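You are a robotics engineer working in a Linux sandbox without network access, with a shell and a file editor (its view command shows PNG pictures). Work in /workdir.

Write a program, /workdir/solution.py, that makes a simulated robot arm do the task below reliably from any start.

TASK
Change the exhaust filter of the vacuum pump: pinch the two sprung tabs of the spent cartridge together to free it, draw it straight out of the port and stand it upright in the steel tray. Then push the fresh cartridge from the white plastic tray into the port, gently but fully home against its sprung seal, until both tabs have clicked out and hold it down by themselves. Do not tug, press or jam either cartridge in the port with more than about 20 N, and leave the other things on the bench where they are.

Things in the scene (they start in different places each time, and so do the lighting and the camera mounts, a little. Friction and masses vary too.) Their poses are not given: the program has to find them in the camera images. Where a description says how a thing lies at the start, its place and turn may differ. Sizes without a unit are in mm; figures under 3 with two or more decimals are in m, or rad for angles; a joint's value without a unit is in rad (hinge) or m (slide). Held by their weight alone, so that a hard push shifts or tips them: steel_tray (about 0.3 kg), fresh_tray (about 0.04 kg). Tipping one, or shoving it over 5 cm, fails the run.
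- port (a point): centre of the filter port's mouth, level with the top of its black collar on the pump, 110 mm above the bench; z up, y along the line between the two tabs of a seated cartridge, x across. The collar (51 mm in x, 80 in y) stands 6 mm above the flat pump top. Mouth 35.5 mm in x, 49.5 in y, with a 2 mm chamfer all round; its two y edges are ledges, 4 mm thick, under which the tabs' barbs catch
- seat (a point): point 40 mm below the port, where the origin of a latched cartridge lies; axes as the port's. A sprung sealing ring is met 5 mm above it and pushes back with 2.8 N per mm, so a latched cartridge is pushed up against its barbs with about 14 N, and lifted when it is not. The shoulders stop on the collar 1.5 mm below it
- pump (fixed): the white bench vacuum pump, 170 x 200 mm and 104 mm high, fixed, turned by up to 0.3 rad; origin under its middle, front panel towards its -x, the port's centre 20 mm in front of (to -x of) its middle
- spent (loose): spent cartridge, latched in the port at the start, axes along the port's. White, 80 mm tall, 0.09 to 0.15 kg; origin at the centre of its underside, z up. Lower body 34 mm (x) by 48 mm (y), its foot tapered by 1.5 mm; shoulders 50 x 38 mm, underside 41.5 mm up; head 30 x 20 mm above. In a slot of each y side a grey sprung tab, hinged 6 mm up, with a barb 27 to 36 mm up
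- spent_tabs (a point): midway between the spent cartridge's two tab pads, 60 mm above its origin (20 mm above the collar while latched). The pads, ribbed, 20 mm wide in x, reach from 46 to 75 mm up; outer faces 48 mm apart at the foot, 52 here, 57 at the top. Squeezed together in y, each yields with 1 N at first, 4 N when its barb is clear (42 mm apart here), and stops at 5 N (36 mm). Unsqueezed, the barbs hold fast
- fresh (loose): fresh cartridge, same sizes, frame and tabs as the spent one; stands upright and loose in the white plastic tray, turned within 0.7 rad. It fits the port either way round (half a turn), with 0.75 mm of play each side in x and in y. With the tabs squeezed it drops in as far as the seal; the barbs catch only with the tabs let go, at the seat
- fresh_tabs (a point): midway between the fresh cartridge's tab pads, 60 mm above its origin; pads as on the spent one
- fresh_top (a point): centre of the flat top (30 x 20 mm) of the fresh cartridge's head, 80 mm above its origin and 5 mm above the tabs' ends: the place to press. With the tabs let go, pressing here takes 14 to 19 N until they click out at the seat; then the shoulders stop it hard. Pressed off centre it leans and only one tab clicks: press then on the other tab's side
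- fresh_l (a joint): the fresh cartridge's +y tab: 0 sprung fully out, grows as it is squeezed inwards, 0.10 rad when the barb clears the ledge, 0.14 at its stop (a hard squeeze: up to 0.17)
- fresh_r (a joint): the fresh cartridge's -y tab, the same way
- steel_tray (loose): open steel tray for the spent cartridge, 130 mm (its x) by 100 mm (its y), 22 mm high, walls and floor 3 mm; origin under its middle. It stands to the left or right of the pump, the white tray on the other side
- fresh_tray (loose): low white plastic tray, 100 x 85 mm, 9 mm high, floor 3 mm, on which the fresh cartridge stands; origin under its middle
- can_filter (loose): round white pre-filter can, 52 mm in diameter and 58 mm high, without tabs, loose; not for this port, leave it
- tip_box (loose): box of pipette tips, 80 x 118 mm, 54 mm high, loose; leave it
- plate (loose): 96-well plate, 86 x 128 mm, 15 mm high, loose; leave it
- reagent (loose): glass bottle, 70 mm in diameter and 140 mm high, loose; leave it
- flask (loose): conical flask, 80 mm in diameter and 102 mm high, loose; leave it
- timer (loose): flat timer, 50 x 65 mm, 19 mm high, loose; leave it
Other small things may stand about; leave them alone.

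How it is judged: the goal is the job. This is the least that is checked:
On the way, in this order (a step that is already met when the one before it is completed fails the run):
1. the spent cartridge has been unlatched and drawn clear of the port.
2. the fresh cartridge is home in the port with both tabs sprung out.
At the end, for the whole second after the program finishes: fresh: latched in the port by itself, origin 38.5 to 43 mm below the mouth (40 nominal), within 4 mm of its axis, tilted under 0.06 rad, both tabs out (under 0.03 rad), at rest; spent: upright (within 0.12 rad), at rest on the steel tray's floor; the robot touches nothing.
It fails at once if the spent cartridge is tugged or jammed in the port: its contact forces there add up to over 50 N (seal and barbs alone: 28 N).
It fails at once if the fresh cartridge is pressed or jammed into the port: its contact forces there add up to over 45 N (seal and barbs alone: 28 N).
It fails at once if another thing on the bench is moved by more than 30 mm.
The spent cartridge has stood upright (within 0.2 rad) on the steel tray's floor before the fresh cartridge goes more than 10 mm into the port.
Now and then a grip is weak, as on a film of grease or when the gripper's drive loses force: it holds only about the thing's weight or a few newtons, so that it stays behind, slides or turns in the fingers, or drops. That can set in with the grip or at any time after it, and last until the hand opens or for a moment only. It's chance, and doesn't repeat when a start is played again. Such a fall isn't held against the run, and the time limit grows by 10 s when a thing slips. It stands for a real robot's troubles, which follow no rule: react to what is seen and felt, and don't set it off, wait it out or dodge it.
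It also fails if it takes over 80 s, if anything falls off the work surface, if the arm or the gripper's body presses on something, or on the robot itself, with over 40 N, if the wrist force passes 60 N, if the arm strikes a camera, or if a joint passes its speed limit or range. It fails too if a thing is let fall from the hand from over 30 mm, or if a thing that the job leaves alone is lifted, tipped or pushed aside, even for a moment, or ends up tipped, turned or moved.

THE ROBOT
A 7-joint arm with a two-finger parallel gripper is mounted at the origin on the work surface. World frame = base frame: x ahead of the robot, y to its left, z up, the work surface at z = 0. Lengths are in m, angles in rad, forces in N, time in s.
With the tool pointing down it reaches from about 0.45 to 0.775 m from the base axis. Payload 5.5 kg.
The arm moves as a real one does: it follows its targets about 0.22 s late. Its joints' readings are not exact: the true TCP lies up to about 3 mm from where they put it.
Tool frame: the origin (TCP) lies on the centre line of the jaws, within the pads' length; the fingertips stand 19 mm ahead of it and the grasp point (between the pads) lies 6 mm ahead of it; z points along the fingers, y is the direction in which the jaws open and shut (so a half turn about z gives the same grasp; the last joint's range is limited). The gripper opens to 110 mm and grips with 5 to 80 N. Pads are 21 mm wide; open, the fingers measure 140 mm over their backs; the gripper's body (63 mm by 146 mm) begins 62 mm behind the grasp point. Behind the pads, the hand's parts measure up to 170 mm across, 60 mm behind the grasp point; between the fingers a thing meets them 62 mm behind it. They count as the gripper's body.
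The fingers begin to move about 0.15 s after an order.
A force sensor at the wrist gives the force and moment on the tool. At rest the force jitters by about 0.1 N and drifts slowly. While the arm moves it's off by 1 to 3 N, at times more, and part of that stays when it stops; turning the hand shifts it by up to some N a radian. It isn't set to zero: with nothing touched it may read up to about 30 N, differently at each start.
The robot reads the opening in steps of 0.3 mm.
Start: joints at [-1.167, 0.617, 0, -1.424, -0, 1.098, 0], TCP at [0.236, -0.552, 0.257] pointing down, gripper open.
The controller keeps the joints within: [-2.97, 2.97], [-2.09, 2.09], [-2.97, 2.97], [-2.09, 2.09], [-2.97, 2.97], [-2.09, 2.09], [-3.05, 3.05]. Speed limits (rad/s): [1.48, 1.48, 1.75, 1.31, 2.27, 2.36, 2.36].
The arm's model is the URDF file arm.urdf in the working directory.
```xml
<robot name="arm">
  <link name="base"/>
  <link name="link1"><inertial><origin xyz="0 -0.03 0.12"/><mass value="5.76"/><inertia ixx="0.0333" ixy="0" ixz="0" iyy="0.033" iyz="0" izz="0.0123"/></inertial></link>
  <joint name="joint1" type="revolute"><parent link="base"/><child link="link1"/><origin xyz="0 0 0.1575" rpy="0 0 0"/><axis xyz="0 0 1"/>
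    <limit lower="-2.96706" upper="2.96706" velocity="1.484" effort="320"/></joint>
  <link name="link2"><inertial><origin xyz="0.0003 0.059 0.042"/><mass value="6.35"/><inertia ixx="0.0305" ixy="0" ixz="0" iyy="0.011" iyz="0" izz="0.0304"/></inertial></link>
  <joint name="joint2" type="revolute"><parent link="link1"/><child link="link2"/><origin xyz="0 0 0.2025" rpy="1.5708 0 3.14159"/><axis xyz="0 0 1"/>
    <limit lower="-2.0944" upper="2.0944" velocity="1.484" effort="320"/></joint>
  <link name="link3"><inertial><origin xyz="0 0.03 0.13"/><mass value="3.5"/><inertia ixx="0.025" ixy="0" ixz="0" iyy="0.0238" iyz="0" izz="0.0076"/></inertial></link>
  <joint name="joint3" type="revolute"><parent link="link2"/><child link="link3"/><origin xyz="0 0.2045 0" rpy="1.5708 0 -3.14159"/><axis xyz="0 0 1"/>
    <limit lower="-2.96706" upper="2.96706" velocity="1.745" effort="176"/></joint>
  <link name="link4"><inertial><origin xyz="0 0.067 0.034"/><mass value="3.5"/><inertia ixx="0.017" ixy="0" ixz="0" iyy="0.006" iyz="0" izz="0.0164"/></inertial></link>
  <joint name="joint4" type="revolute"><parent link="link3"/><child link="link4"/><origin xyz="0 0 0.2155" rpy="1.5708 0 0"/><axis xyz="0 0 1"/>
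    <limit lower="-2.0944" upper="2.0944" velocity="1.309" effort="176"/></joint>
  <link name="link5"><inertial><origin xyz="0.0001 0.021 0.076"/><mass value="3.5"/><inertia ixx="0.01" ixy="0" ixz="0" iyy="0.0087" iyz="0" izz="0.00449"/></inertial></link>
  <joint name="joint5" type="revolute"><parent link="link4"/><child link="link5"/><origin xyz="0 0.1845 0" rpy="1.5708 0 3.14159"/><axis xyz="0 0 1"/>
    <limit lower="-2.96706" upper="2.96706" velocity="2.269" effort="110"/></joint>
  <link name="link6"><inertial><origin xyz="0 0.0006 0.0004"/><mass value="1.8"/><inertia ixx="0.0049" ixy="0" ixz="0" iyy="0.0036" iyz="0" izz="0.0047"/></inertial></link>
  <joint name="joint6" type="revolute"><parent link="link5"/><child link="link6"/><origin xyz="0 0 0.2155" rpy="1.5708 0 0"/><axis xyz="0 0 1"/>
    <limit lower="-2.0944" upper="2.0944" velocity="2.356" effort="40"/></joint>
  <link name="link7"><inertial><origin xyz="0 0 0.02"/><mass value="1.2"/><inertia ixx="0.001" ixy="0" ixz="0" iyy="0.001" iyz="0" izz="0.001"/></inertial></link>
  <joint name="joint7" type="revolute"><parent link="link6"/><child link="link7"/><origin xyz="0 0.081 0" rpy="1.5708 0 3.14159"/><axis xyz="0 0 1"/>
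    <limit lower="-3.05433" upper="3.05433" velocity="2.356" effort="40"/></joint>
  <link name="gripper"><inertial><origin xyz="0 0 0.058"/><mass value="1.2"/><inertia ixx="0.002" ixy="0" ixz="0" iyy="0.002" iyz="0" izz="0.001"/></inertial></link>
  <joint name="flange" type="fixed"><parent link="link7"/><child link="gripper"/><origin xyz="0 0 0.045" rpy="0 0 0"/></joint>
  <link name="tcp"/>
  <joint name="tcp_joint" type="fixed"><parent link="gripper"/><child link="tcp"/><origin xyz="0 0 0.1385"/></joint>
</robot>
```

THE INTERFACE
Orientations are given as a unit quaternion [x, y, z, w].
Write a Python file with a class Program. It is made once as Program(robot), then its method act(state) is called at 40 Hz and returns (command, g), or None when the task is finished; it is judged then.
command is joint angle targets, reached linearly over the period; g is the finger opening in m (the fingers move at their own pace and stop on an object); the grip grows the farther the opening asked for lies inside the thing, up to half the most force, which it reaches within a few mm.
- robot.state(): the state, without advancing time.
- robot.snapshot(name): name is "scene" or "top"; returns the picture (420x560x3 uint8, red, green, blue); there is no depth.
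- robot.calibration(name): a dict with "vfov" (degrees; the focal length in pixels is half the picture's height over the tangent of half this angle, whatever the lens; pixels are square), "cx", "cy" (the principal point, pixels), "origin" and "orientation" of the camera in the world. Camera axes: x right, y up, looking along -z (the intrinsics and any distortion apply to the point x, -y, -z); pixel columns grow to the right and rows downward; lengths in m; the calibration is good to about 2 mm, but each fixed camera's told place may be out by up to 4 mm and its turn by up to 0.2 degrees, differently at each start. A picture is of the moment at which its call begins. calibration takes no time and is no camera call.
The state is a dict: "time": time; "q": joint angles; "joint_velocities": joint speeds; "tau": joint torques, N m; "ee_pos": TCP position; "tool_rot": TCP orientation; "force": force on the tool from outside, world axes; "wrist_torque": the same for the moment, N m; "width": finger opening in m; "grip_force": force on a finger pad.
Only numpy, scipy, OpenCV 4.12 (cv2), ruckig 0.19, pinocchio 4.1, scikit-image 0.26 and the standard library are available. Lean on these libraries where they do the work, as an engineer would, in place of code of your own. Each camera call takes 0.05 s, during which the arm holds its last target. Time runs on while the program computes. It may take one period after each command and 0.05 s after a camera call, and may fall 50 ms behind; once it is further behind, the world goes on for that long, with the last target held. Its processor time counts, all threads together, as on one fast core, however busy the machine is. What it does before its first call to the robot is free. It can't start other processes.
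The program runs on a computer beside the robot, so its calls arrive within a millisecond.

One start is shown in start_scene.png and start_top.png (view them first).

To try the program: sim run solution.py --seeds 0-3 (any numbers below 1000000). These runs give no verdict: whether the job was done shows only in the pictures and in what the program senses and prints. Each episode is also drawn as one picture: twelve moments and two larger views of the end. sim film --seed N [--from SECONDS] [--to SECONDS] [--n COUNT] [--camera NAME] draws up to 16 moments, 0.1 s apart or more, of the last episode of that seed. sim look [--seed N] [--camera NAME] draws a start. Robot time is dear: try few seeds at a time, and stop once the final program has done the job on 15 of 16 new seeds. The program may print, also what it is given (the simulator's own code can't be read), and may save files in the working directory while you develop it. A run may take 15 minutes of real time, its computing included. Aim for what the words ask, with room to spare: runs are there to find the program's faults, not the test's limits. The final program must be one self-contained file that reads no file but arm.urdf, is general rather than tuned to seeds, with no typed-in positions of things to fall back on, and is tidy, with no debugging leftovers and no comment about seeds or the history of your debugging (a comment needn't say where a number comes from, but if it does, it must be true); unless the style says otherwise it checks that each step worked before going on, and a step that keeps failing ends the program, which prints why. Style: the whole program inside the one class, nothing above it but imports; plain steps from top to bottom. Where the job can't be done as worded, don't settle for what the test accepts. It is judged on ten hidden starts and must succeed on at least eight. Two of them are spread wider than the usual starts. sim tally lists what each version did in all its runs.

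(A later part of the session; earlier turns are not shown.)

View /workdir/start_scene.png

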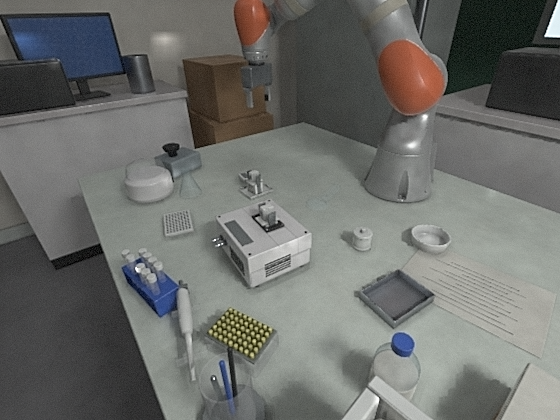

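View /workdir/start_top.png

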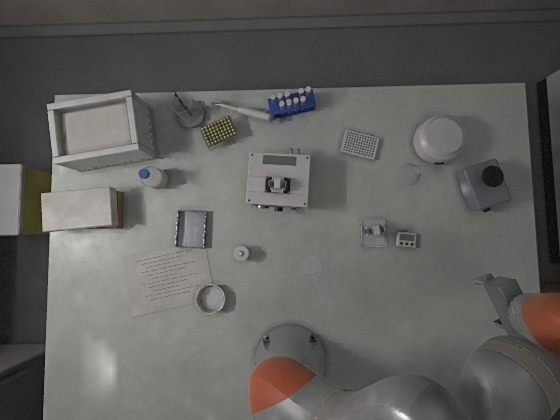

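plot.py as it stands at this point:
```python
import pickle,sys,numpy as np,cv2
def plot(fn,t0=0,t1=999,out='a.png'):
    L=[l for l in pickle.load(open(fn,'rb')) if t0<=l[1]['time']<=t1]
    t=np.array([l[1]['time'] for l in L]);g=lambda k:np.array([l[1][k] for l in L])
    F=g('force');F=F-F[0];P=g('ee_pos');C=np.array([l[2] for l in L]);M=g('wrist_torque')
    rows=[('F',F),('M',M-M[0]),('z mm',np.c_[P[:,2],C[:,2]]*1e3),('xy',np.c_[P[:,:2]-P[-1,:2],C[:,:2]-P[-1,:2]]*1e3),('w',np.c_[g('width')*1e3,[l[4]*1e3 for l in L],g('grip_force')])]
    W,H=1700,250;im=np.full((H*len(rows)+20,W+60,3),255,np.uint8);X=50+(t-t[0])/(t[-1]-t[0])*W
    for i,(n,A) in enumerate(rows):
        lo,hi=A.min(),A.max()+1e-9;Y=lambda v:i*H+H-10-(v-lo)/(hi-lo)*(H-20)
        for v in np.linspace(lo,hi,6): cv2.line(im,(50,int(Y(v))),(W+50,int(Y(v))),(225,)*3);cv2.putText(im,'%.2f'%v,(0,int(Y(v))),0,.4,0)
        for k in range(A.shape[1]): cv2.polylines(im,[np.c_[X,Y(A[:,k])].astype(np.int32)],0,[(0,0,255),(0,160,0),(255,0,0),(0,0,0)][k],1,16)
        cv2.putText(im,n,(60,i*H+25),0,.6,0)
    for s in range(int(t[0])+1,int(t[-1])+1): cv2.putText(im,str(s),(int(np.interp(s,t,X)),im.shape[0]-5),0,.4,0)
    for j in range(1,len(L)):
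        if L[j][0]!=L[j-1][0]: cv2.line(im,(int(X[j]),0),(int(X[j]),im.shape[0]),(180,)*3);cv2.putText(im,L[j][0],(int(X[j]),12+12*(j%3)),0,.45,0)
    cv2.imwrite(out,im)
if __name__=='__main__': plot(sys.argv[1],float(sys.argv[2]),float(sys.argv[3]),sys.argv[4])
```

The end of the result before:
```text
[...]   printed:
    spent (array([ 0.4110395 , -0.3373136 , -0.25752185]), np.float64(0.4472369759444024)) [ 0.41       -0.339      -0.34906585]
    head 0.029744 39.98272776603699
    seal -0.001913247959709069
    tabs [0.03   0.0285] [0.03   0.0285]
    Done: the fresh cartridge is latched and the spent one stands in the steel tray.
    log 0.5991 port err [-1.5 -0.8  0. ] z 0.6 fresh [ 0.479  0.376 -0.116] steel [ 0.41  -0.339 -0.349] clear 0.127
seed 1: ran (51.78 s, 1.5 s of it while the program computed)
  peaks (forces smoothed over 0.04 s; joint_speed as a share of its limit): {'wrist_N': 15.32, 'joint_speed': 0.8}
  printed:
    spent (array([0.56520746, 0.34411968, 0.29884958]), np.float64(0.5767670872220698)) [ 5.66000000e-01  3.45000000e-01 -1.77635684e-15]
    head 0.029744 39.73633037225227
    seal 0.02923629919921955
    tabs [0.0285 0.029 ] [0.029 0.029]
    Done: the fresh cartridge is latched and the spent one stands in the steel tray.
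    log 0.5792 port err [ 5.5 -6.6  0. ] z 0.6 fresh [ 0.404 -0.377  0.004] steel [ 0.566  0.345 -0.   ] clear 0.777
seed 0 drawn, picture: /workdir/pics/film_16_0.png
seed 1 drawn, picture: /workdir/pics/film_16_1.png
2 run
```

```bash
cd /workdir; python plot.py logs/log_0.5991.pkl 38 52 a.png; python plot.py logs/log_0.5792.pkl 37 50 b.png;python plot.py logs/log_0.5792.pkl 4 29 c.png
```

View /workdir/a.png

View /workdir/b.png

View /workdir/c.png

View /workdir/pics/film_16_1.png

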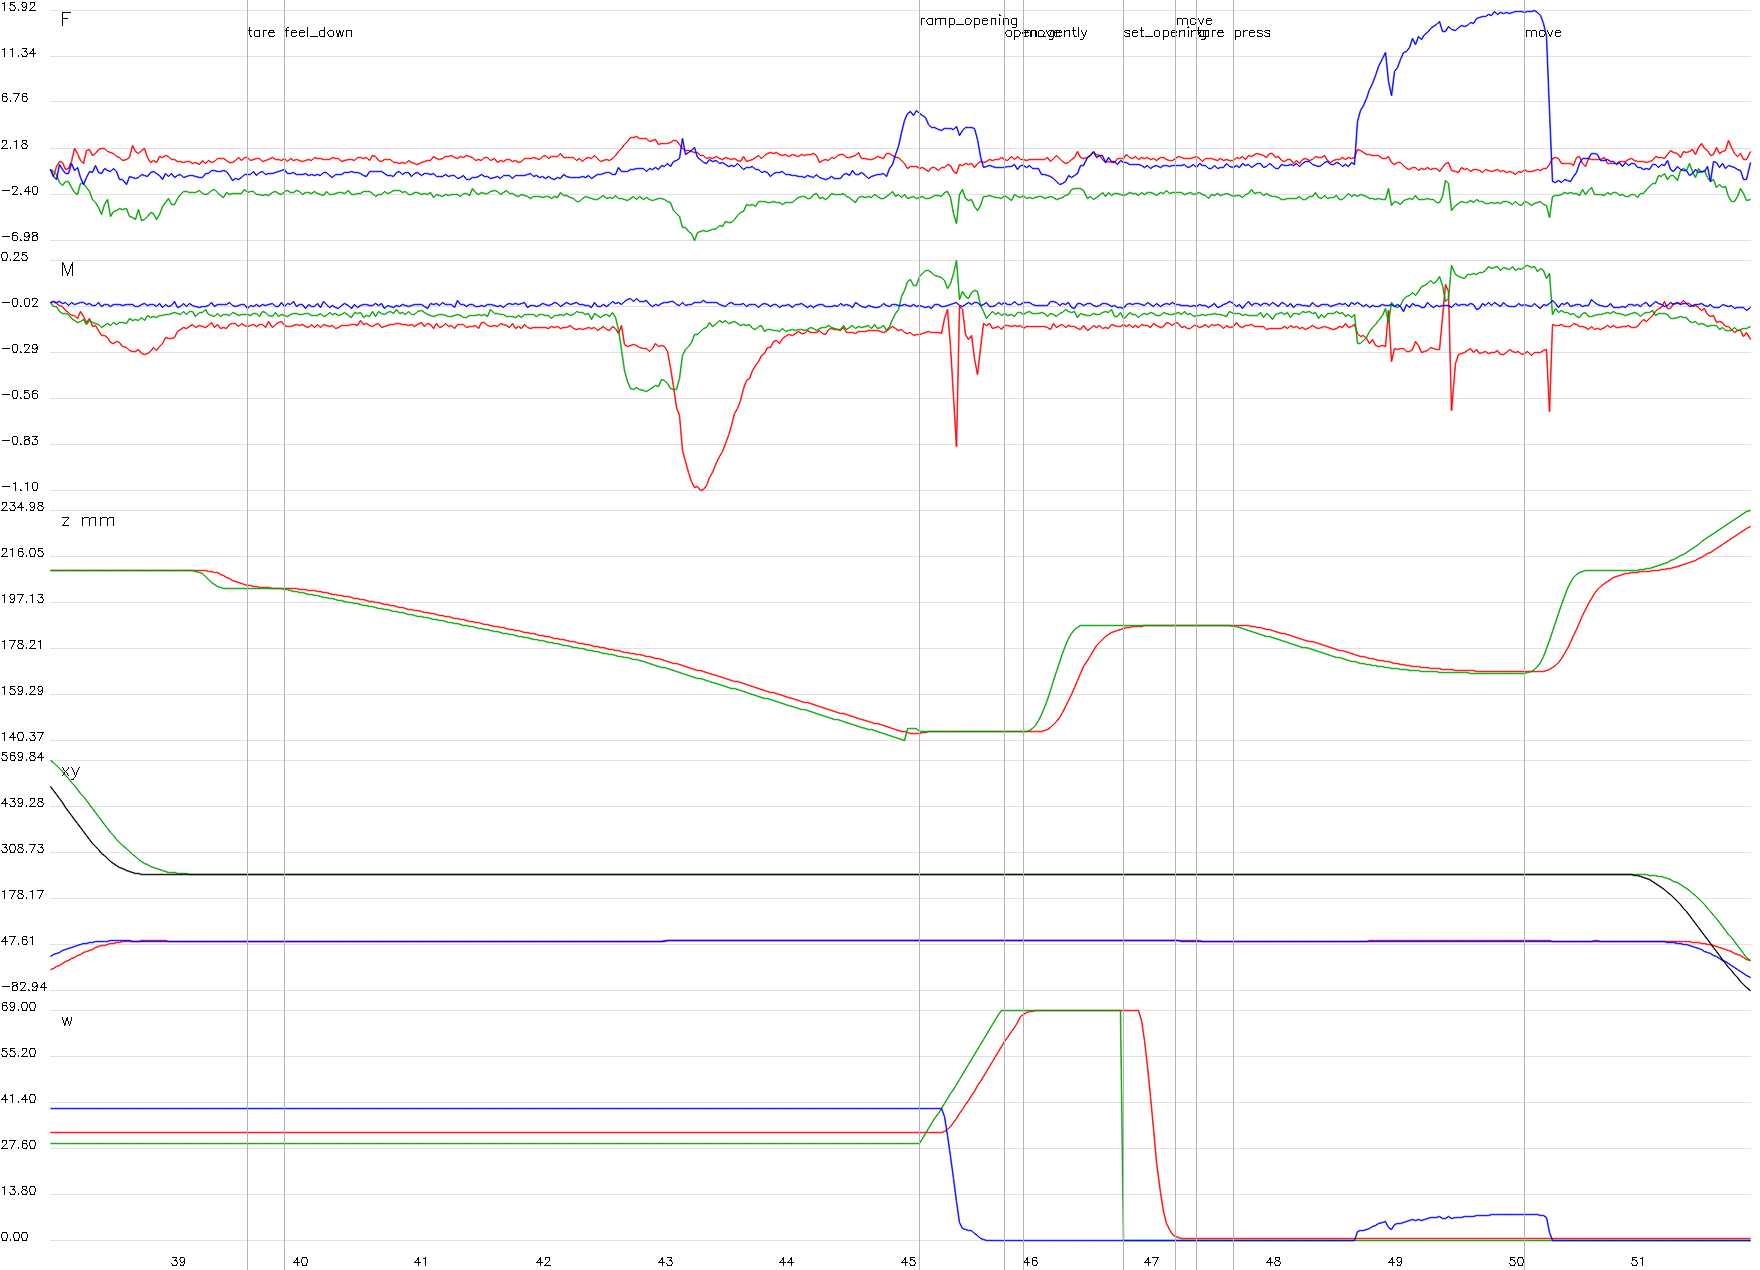

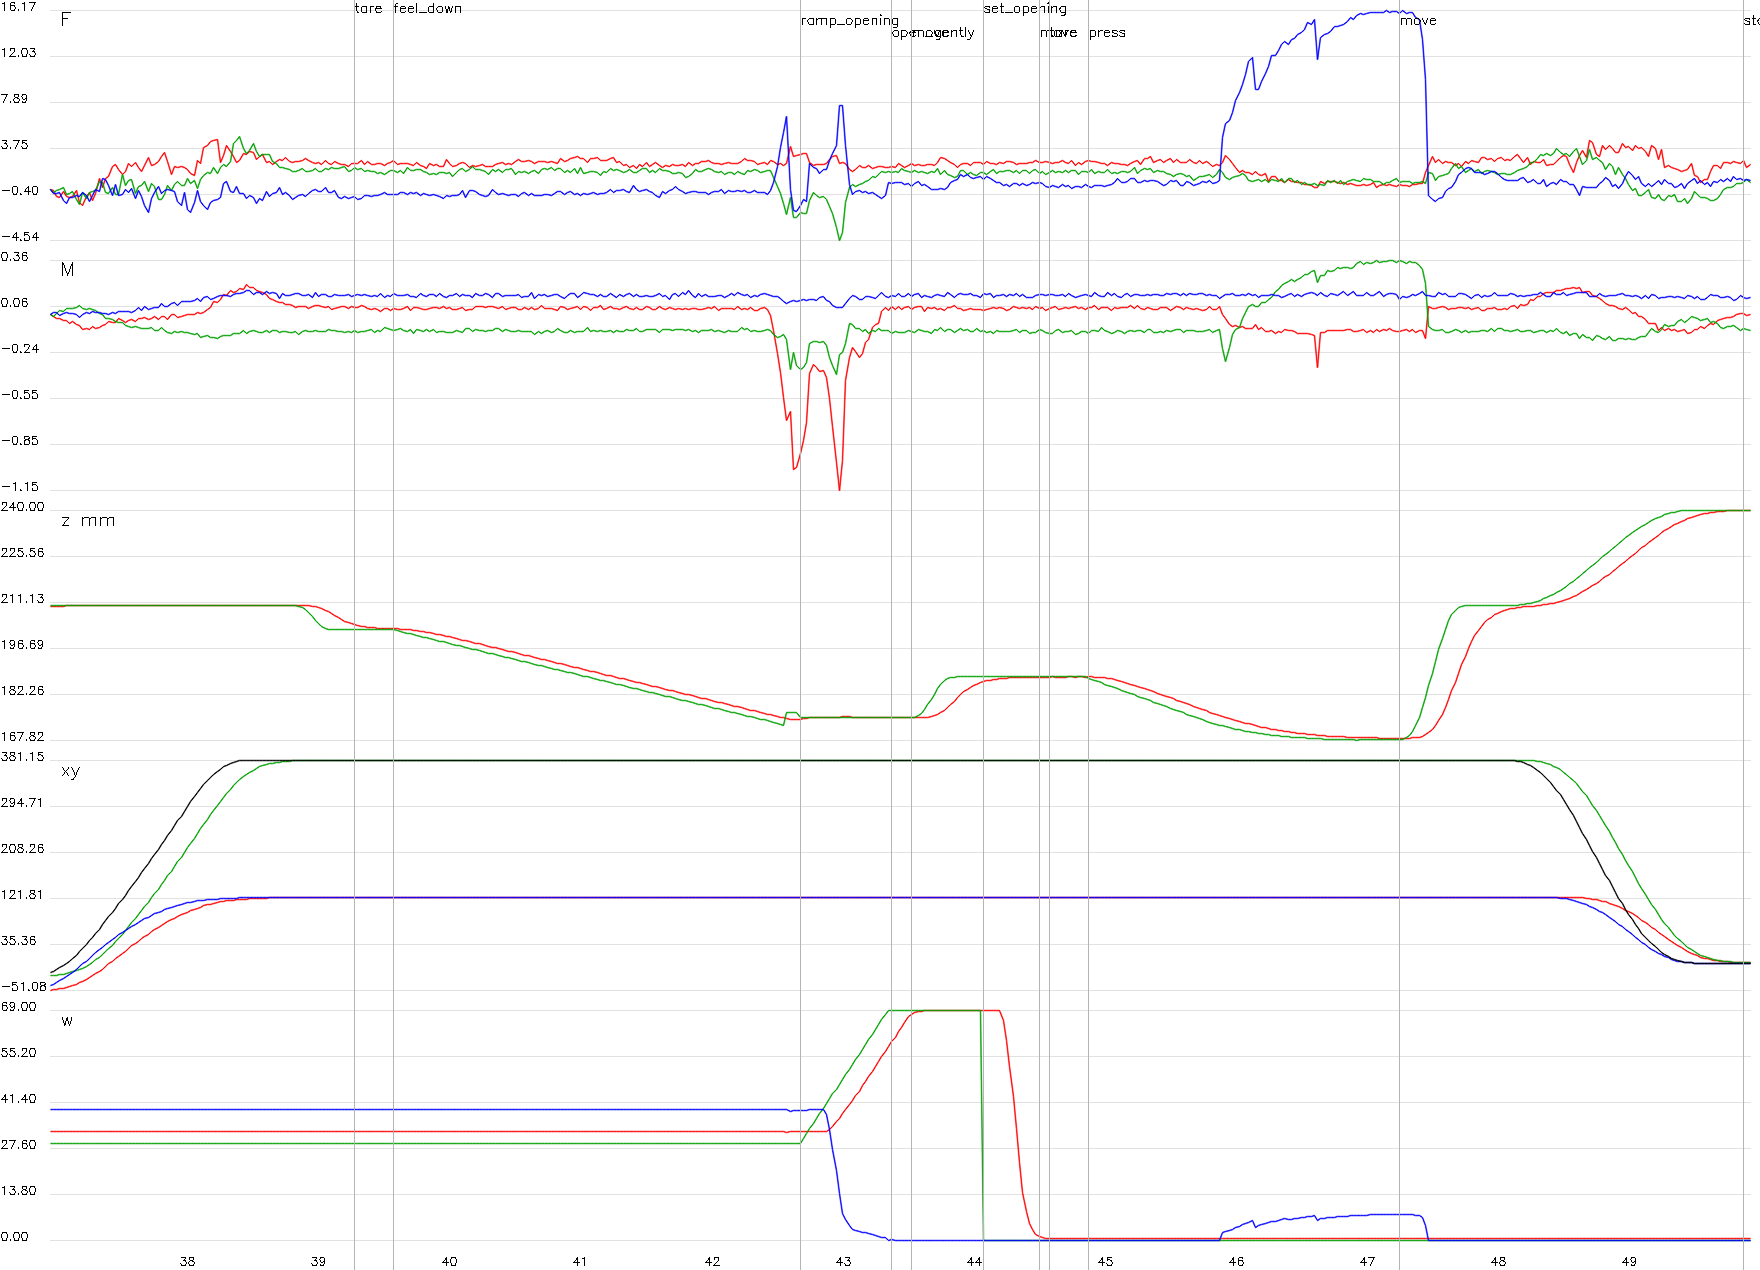

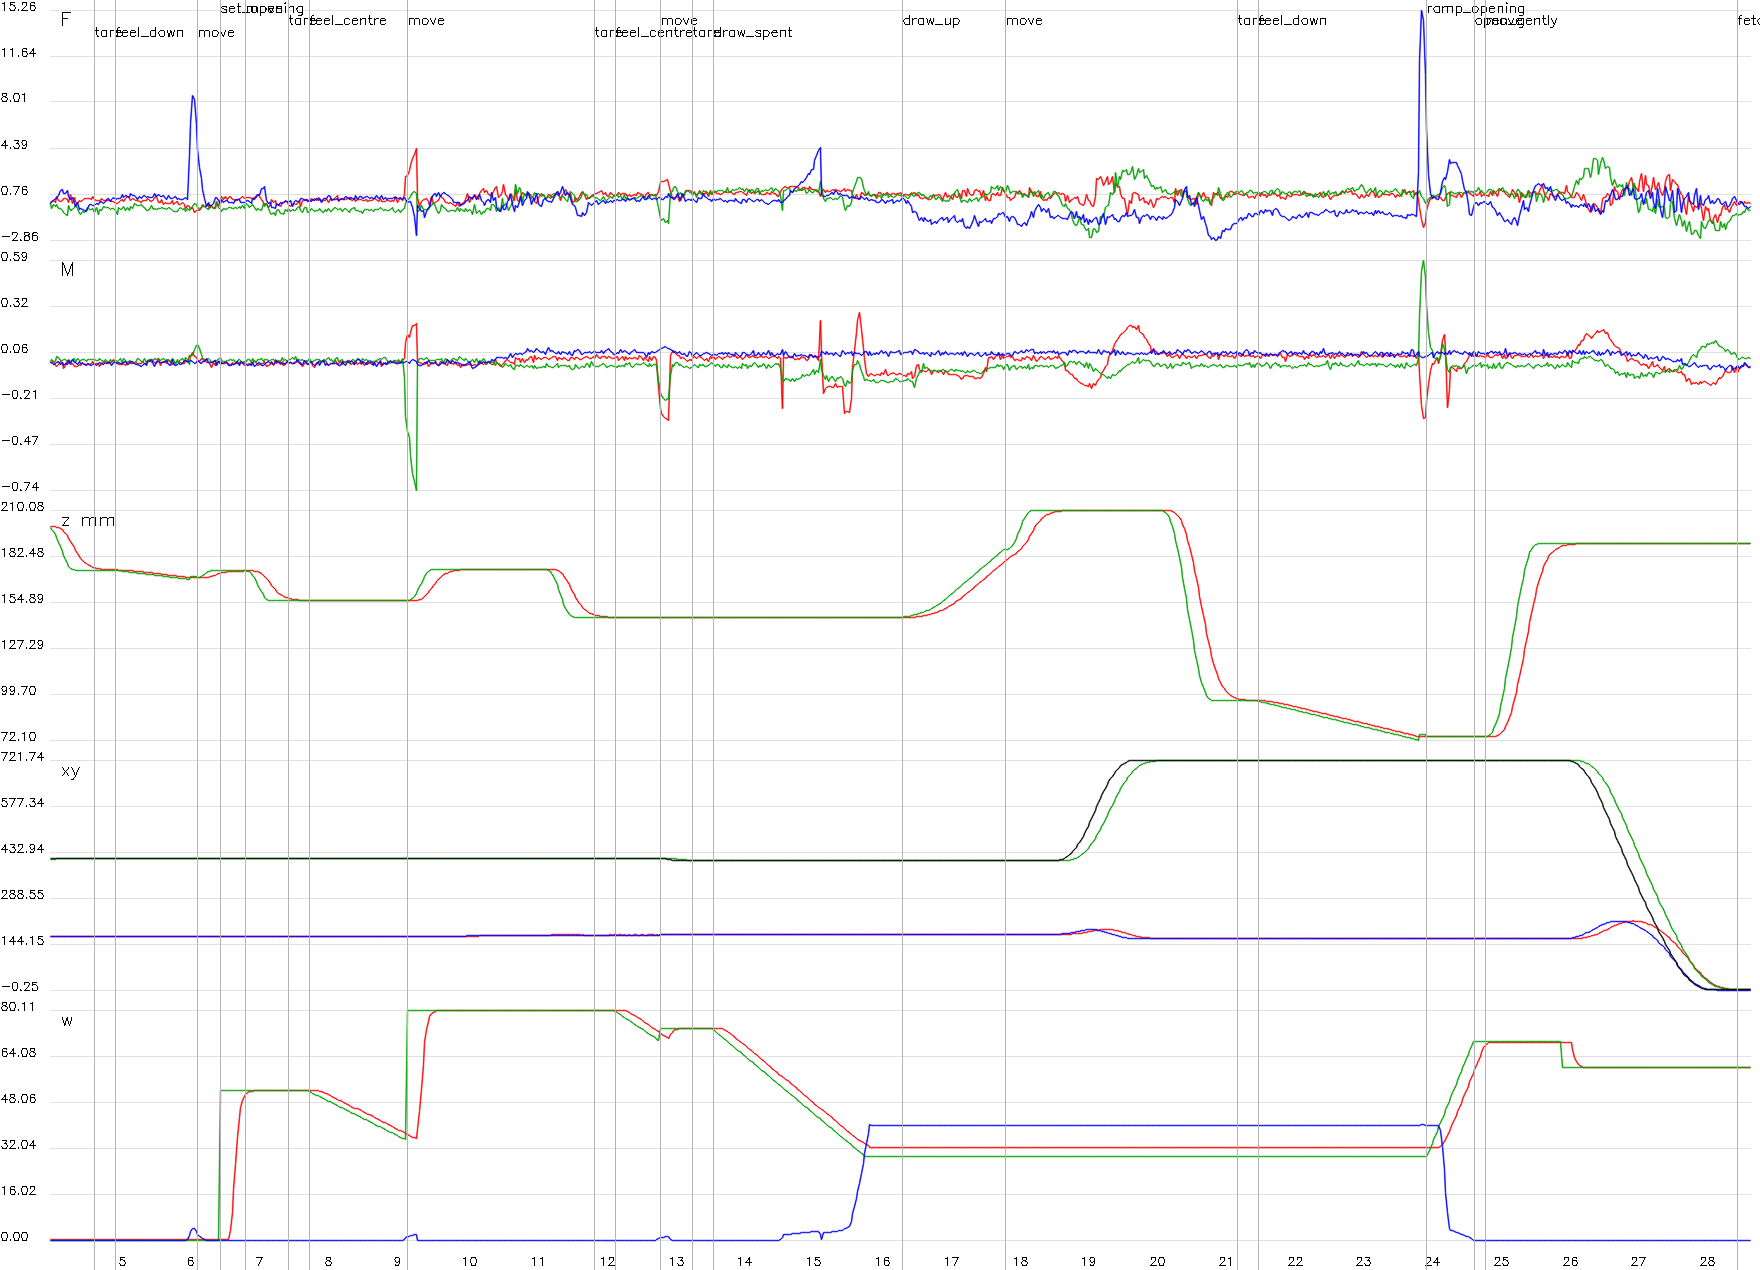

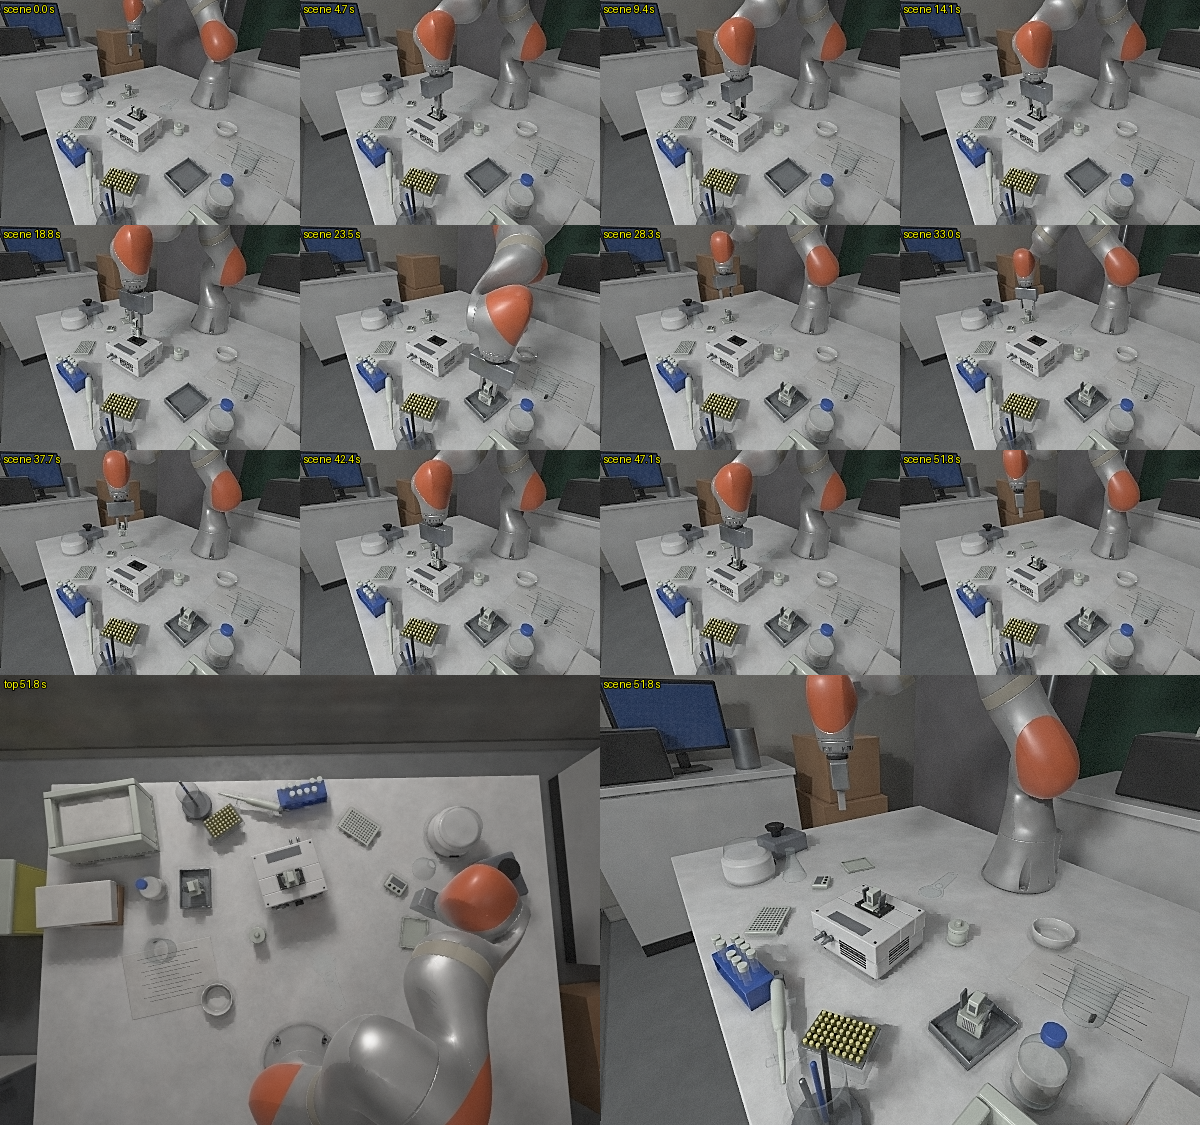

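```bash
cd /workdir; cat > seg.py <<'E'
import pickle,sys,numpy as np,itertools
np.set_printoptions(suppress=True,linewidth=200)
L=pickle.load(open('logs/log_%s.pkl'%sys.argv[1],'rb'))
for k,g in itertools.groupby(L,lambda l:l[0]):
    g=list(g);F=np.array([l[1]['force'] for l in g]);F-=F[0];s=g[-1][1]
    print('%-14s %5.1f'%(k,s['time']),(s['ee_pos']*1e3).round(1),round(g[-1][3],2),'w %.1f g %.1f'%(s['width']*1e3,s['grip_force']),F[np.linalg.norm(F,axis=1).argmax()].round(1))
E
python seg.py 0.5991; python seg.py 0.5792 | tail -45; python plot.py logs/log_0.5991.pkl 28 38 a.png
```

View /workdir/a.png

```text
job              0.0 [ 235.8 -551.8  256.5] 1.97 w 110.5 g 0.0 [0. 0. 0.]
move             4.6 [599.1  -7.3 175.8] 4.42 w 0.3 g 0.0 [-3.6 -1.2  0.3]
tare             4.9 [599.1  -7.2 174.2] 4.42 w 0.3 g 0.0 [-0.3 -0.1  0.3]
feel_down        6.1 [599.2  -7.2 169.5] 4.42 w 0.3 g 2.8 [0.2 0.  7.5]
move             6.5 [599.1  -7.2 171.8] 4.42 w 0.3 g 0.0 [ 0.1  0.  -4.4]
set_opening      6.8 [599.1  -7.2 173.5] 4.42 w 50.0 g 0.0 [-0.1 -0.4 -0.3]
move             7.5 [599.   -7.2 157.4] 4.42 w 52.1 g 0.0 [0.6 0.3 1.4]
tare             7.8 [599.1  -7.2 155.8] 4.42 w 52.1 g 0.0 [0.1 0.4 0.4]
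feel_centre      9.6 [599.1  -7.2 155.6] 4.42 w 32.4 g 0.6 [-1.2  0.1  1.2]
move            12.3 [597.9  -6.9 147.4] 2.85 w 80.1 g 0.0 [ 2.   1.7 -2.8]
tare            12.6 [597.9  -6.9 145.8] 2.85 w 80.1 g 0.0 [-0.5 -0.2 -0.3]
feel_centre     14.1 [597.9  -6.9 145.6] 2.85 w 59.5 g 0.8 [-0.5 -1.7  0.2]
move            14.3 [597.8  -7.2 145.6] 2.85 w 59.1 g 0.0 [ 0.5  1.9 -0.7]
tare            14.6 [597.6  -8.  145.6] 2.85 w 60.5 g 0.0 [ 0.1 -0.6 -0.4]
draw_spent      16.7 [597.5  -8.2 145.6] 2.85 w 32.1 g 39.9 [-0.7 -1.4  4.4]
draw_up         18.2 [597.5  -8.2 178.8] 2.85 w 32.1 g 39.9 [ 0.2 -0.1 -3.3]
move            21.7 [ 408.5 -339.8   97.3] 2.85 w 32.1 g 39.9 [0.8 2.8 0.6]
tare            22.0 [ 408.4 -339.8   95.7] 2.85 w 32.1 g 39.9 [-0.  -0.4  0.6]
feel_down       24.5 [ 408.6 -339.9   74.2] 2.85 w 32.1 g 40.1 [-2.7  2.9 29.4]
ramp_opening    25.2 [ 408.5 -339.8   74.3] 2.85 w 58.1 g 0.1 [  2.6  -2.3 -16. ]
open_gently     25.3 [ 408.5 -339.8   74.3] 2.85 w 66.9 g 0.0 [ 0.1 -0.3 -0.3]
move            29.1 [478.6 373.8 190. ] 4.6 w 60.2 g 0.0 [-2.3 -2.5  0.1]
fetch_fresh     29.3 [477.9 375.  190. ] 4.6 w 60.2 g 0.0 [ 0.  -0.3 -0.6]
move            30.7 [477.7 375.3  92.6] 4.6 w 60.2 g 0.0 [-0.6  0.5  2.2]
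ramp_opening    31.4 [477.7 375.3  90.6] 4.6 w 37.2 g 0.0 [ 0.  -0.4  0.5]
close_gently    31.7 [477.7 375.3  90.6] 4.6 w 29.7 g 40.0 [ 0.1 -0.2 -0.6]
ramp_opening    31.9 [477.7 375.3  90.6] 4.6 w 29.7 g 40.0 [ 0.3 -0.3 -0.2]
open_gently     32.1 [477.7 375.3  90.6] 4.6 w 34.1 g 0.0 [0.  0.  0.3]
move            34.8 [477.7 375.3  75.3] 3.03 w 75.0 g 0.0 [-1.   2.3 -0.7]
ramp_opening    35.8 [477.8 375.4  73.8] 3.03 w 38.2 g 5.2 [-0.  -0.5  3.9]
close_gently    36.1 [477.7 375.3  73.7] 3.03 w 32.1 g 39.5 [ 0.   0.2 -1.9]
move            39.6 [597.5  -8.  204.3] 2.85 w 32.1 g 39.5 [-0.4  0.5 -4. ]
tare            39.9 [597.5  -8.1 202.7] 2.85 w 32.1 g 39.5 [-0.2 -0.2  0.4]
feel_down       45.1 [597.9  -8.9 142.9] 2.85 w 32.1 g 39.6 [-0.9 -0.7  6. ]
ramp_opening    45.8 [597.9  -8.9 143.7] 2.85 w 58.1 g 0.0 [ 1.  -0.1 -5.5]
open_gently     46.0 [597.9  -8.9 143.7] 2.85 w 66.9 g 0.0 [ 0.4 -0.4  0. ]
move            46.8 [597.9  -8.9 185.9] 2.85 w 69.0 g 0.0 [ 0.  -0.3 -1.9]
set_opening     47.2 [597.9  -8.9 187.6] 2.85 w 1.7 g 0.0 [-0.1  0.3 -0.5]
move            47.4 [597.8  -8.8 187.6] 2.85 w 0.3 g 0.0 [ 0.1 -0.2  0.1]
tare            47.7 [597.6  -8.2 187.6] 2.85 w 0.3 g 0.0 [-0.5 -0.   0.1]
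press           50.1 [597.9  -8.1 168.5] 2.85 w 0.3 g 7.6 [-1.4 -0.5 15.5]
move            52.7 [ 453.  -389.8  239.9] 2.15 w 0.3 g 0.0 [  1.4   2.  -16.8]
stand_aside     53.0 [ 451.9 -391.   240. ] 2.15 w 0.3 g 0.0 [-0.  -0.1  0.5]
job              0.0 [ 235.7 -551.7  256.5] 1.97 w 110.5 g 0.0 [0. 0. 0.]
move             4.6 [579.1  28.5 175.8] 1.84 w 0.3 g 0.0 [ 2.2  0.1 -2. ]
tare             4.9 [579.2  28.5 174.1] 1.84 w 0.3 g 0.0 [-0.   0.4  0.6]
feel_down        6.1 [579.3  28.5 169.5] 1.84 w 0.3 g 3.0 [-0.4  0.3  8.2]
move             6.5 [579.2  28.5 171.7] 1.84 w 0.3 g 0.0 [ 0.2 -0.  -4.5]
set_opening      6.8 [579.2  28.5 173.5] 1.84 w 50.0 g 0.0 [0.2 0.3 0.1]
move             7.5 [579.1  28.5 157.3] 1.84 w 52.1 g 0.0 [-0.6 -0.2  1.2]
tare             7.8 [579.2  28.5 155.7] 1.84 w 52.1 g 0.0 [ 0.3 -0.3  0.3]
feel_centre      9.2 [579.2  28.5 155.6] 1.84 w 37.2 g 0.9 [1.9 0.7 0.1]
move            11.9 [582.6  29.5 147.4] 3.41 w 80.1 g 0.0 [ 2.1  0.5 -2.6]
tare            12.2 [582.7  29.4 145.8] 3.41 w 80.1 g 0.0 [-0.1  0.3  0.1]
feel_centre     12.9 [582.6  29.4 145.6] 3.41 w 72.7 g 0.5 [ 0.3 -0.8  0.3]
move            13.3 [584.2  23.6 145.6] 3.41 w 73.7 g 0.0 [-1.2  2.5 -0.1]
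tare            13.6 [584.7  22.  145.6] 3.41 w 73.7 g 0.0 [-0.2  0.4  0.4]
draw_spent      16.4 [584.7  21.8 145.6] 3.41 w 32.1 g 39.9 [-0.2  0.8  4. ]
draw_up         17.9 [584.7  21.8 178.8] 3.41 w 32.1 g 39.9 [-0.  -0.4 -2.5]
move            21.3 [571.5 338.4  97.3] 3.41 w 32.1 g 39.9 [-0.9 -3.6 -0.4]
tare            21.6 [571.5 338.4  95.7] 3.41 w 32.1 g 39.9 [-0.5 -0.1  0.7]
feel_down       24.0 [571.6 338.5  74.1] 3.41 w 32.1 g 40.0 [-2.1 -0.4 16.2]
ramp_opening    24.7 [571.5 338.4  74.2] 3.41 w 58.1 g 0.0 [ 1.3  0.9 -6.8]
open_gently     24.9 [571.6 338.4  74.2] 3.41 w 66.9 g 0.0 [-0.1 -0.3  0.2]
move            28.5 [ 411.3 -382.1  190. ] 1.57 w 60.2 g 0.0 [-2.2 -3.   0.3]
fetch_fresh     28.7 [ 410.2 -383.   190. ] 1.57 w 60.2 g 0.0 [ 0.   0.7 -0.3]
move            30.1 [ 410.  -383.2   92.6] 1.57 w 60.2 g 0.0 [ 0.1 -0.1  2.4]
ramp_opening    30.8 [ 410.  -383.2   90.6] 1.57 w 37.2 g 0.0 [0.6 0.6 0.1]
close_gently    31.2 [ 410.  -383.2   90.6] 1.57 w 29.7 g 39.7 [-0.4  0.1  0.5]
ramp_opening    31.3 [ 410.  -383.2   90.6] 1.57 w 29.7 g 39.7 [-0.3 -0.1 -0. ]
open_gently     31.5 [ 410.  -383.2   90.6] 1.57 w 34.1 g 0.0 [ 0.2 -0.2 -0.2]
move            34.3 [ 410.  -383.2   75.3] 0.0 w 75.0 g 0.0 [-2.   0.3  0.7]
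ramp_opening    35.2 [ 410.  -383.3   73.7] 0.0 w 38.5 g 6.4 [-0.4 -1.3  4.3]
close_gently    35.6 [ 410.  -383.3   73.7] 0.0 w 32.4 g 39.1 [ 0.  -0.6 -1.8]
move            39.3 [584.7  21.9 204.3] 3.41 w 32.4 g 39.1 [ 2.2  4.8 -3.4]
tare            39.6 [584.7  21.9 202.7] 3.41 w 32.4 g 39.1 [-0.2 -0.7  0.4]
feel_down       42.7 [584.7  21.6 174.2] 3.41 w 32.4 g 38.9 [-0.3 -3.9  7. ]
ramp_opening    43.4 [584.7  21.9 174.8] 3.41 w 58.1 g 0.0 [-0.8 -2.5  9. ]
open_gently     43.6 [584.7  21.9 174.8] 3.41 w 66.9 g 0.0 [0.1 0.3 0.1]
move            44.1 [584.8  21.9 185.8] 3.41 w 69.0 g 0.0 [-0.1  0.1  1.1]
set_opening     44.5 [584.7  21.9 187.5] 3.41 w 1.7 g 0.0 [ 0.3  0.2 -0.6]
move            44.6 [584.7  21.9 187.6] 3.41 w 0.3 g 0.0 [ 0.1 -0.1 -0.3]
tare            44.9 [584.7  21.9 187.6] 3.41 w 0.3 g 0.0 [ 0.2  0.2 -0.1]
press           47.3 [585.   21.9 168.4] 3.41 w 0.3 g 7.6 [-2.2 -0.8 15.8]
move            49.9 [ 462.4 -358.6  239.9] 2.71 w 0.3 g 0.0 [  2.    0.2 -16.9]
stand_aside     50.2 [ 461.4 -359.8  240. ] 2.71 w 0.3 g 0.0 [-0.6  0.2  0. ]
```

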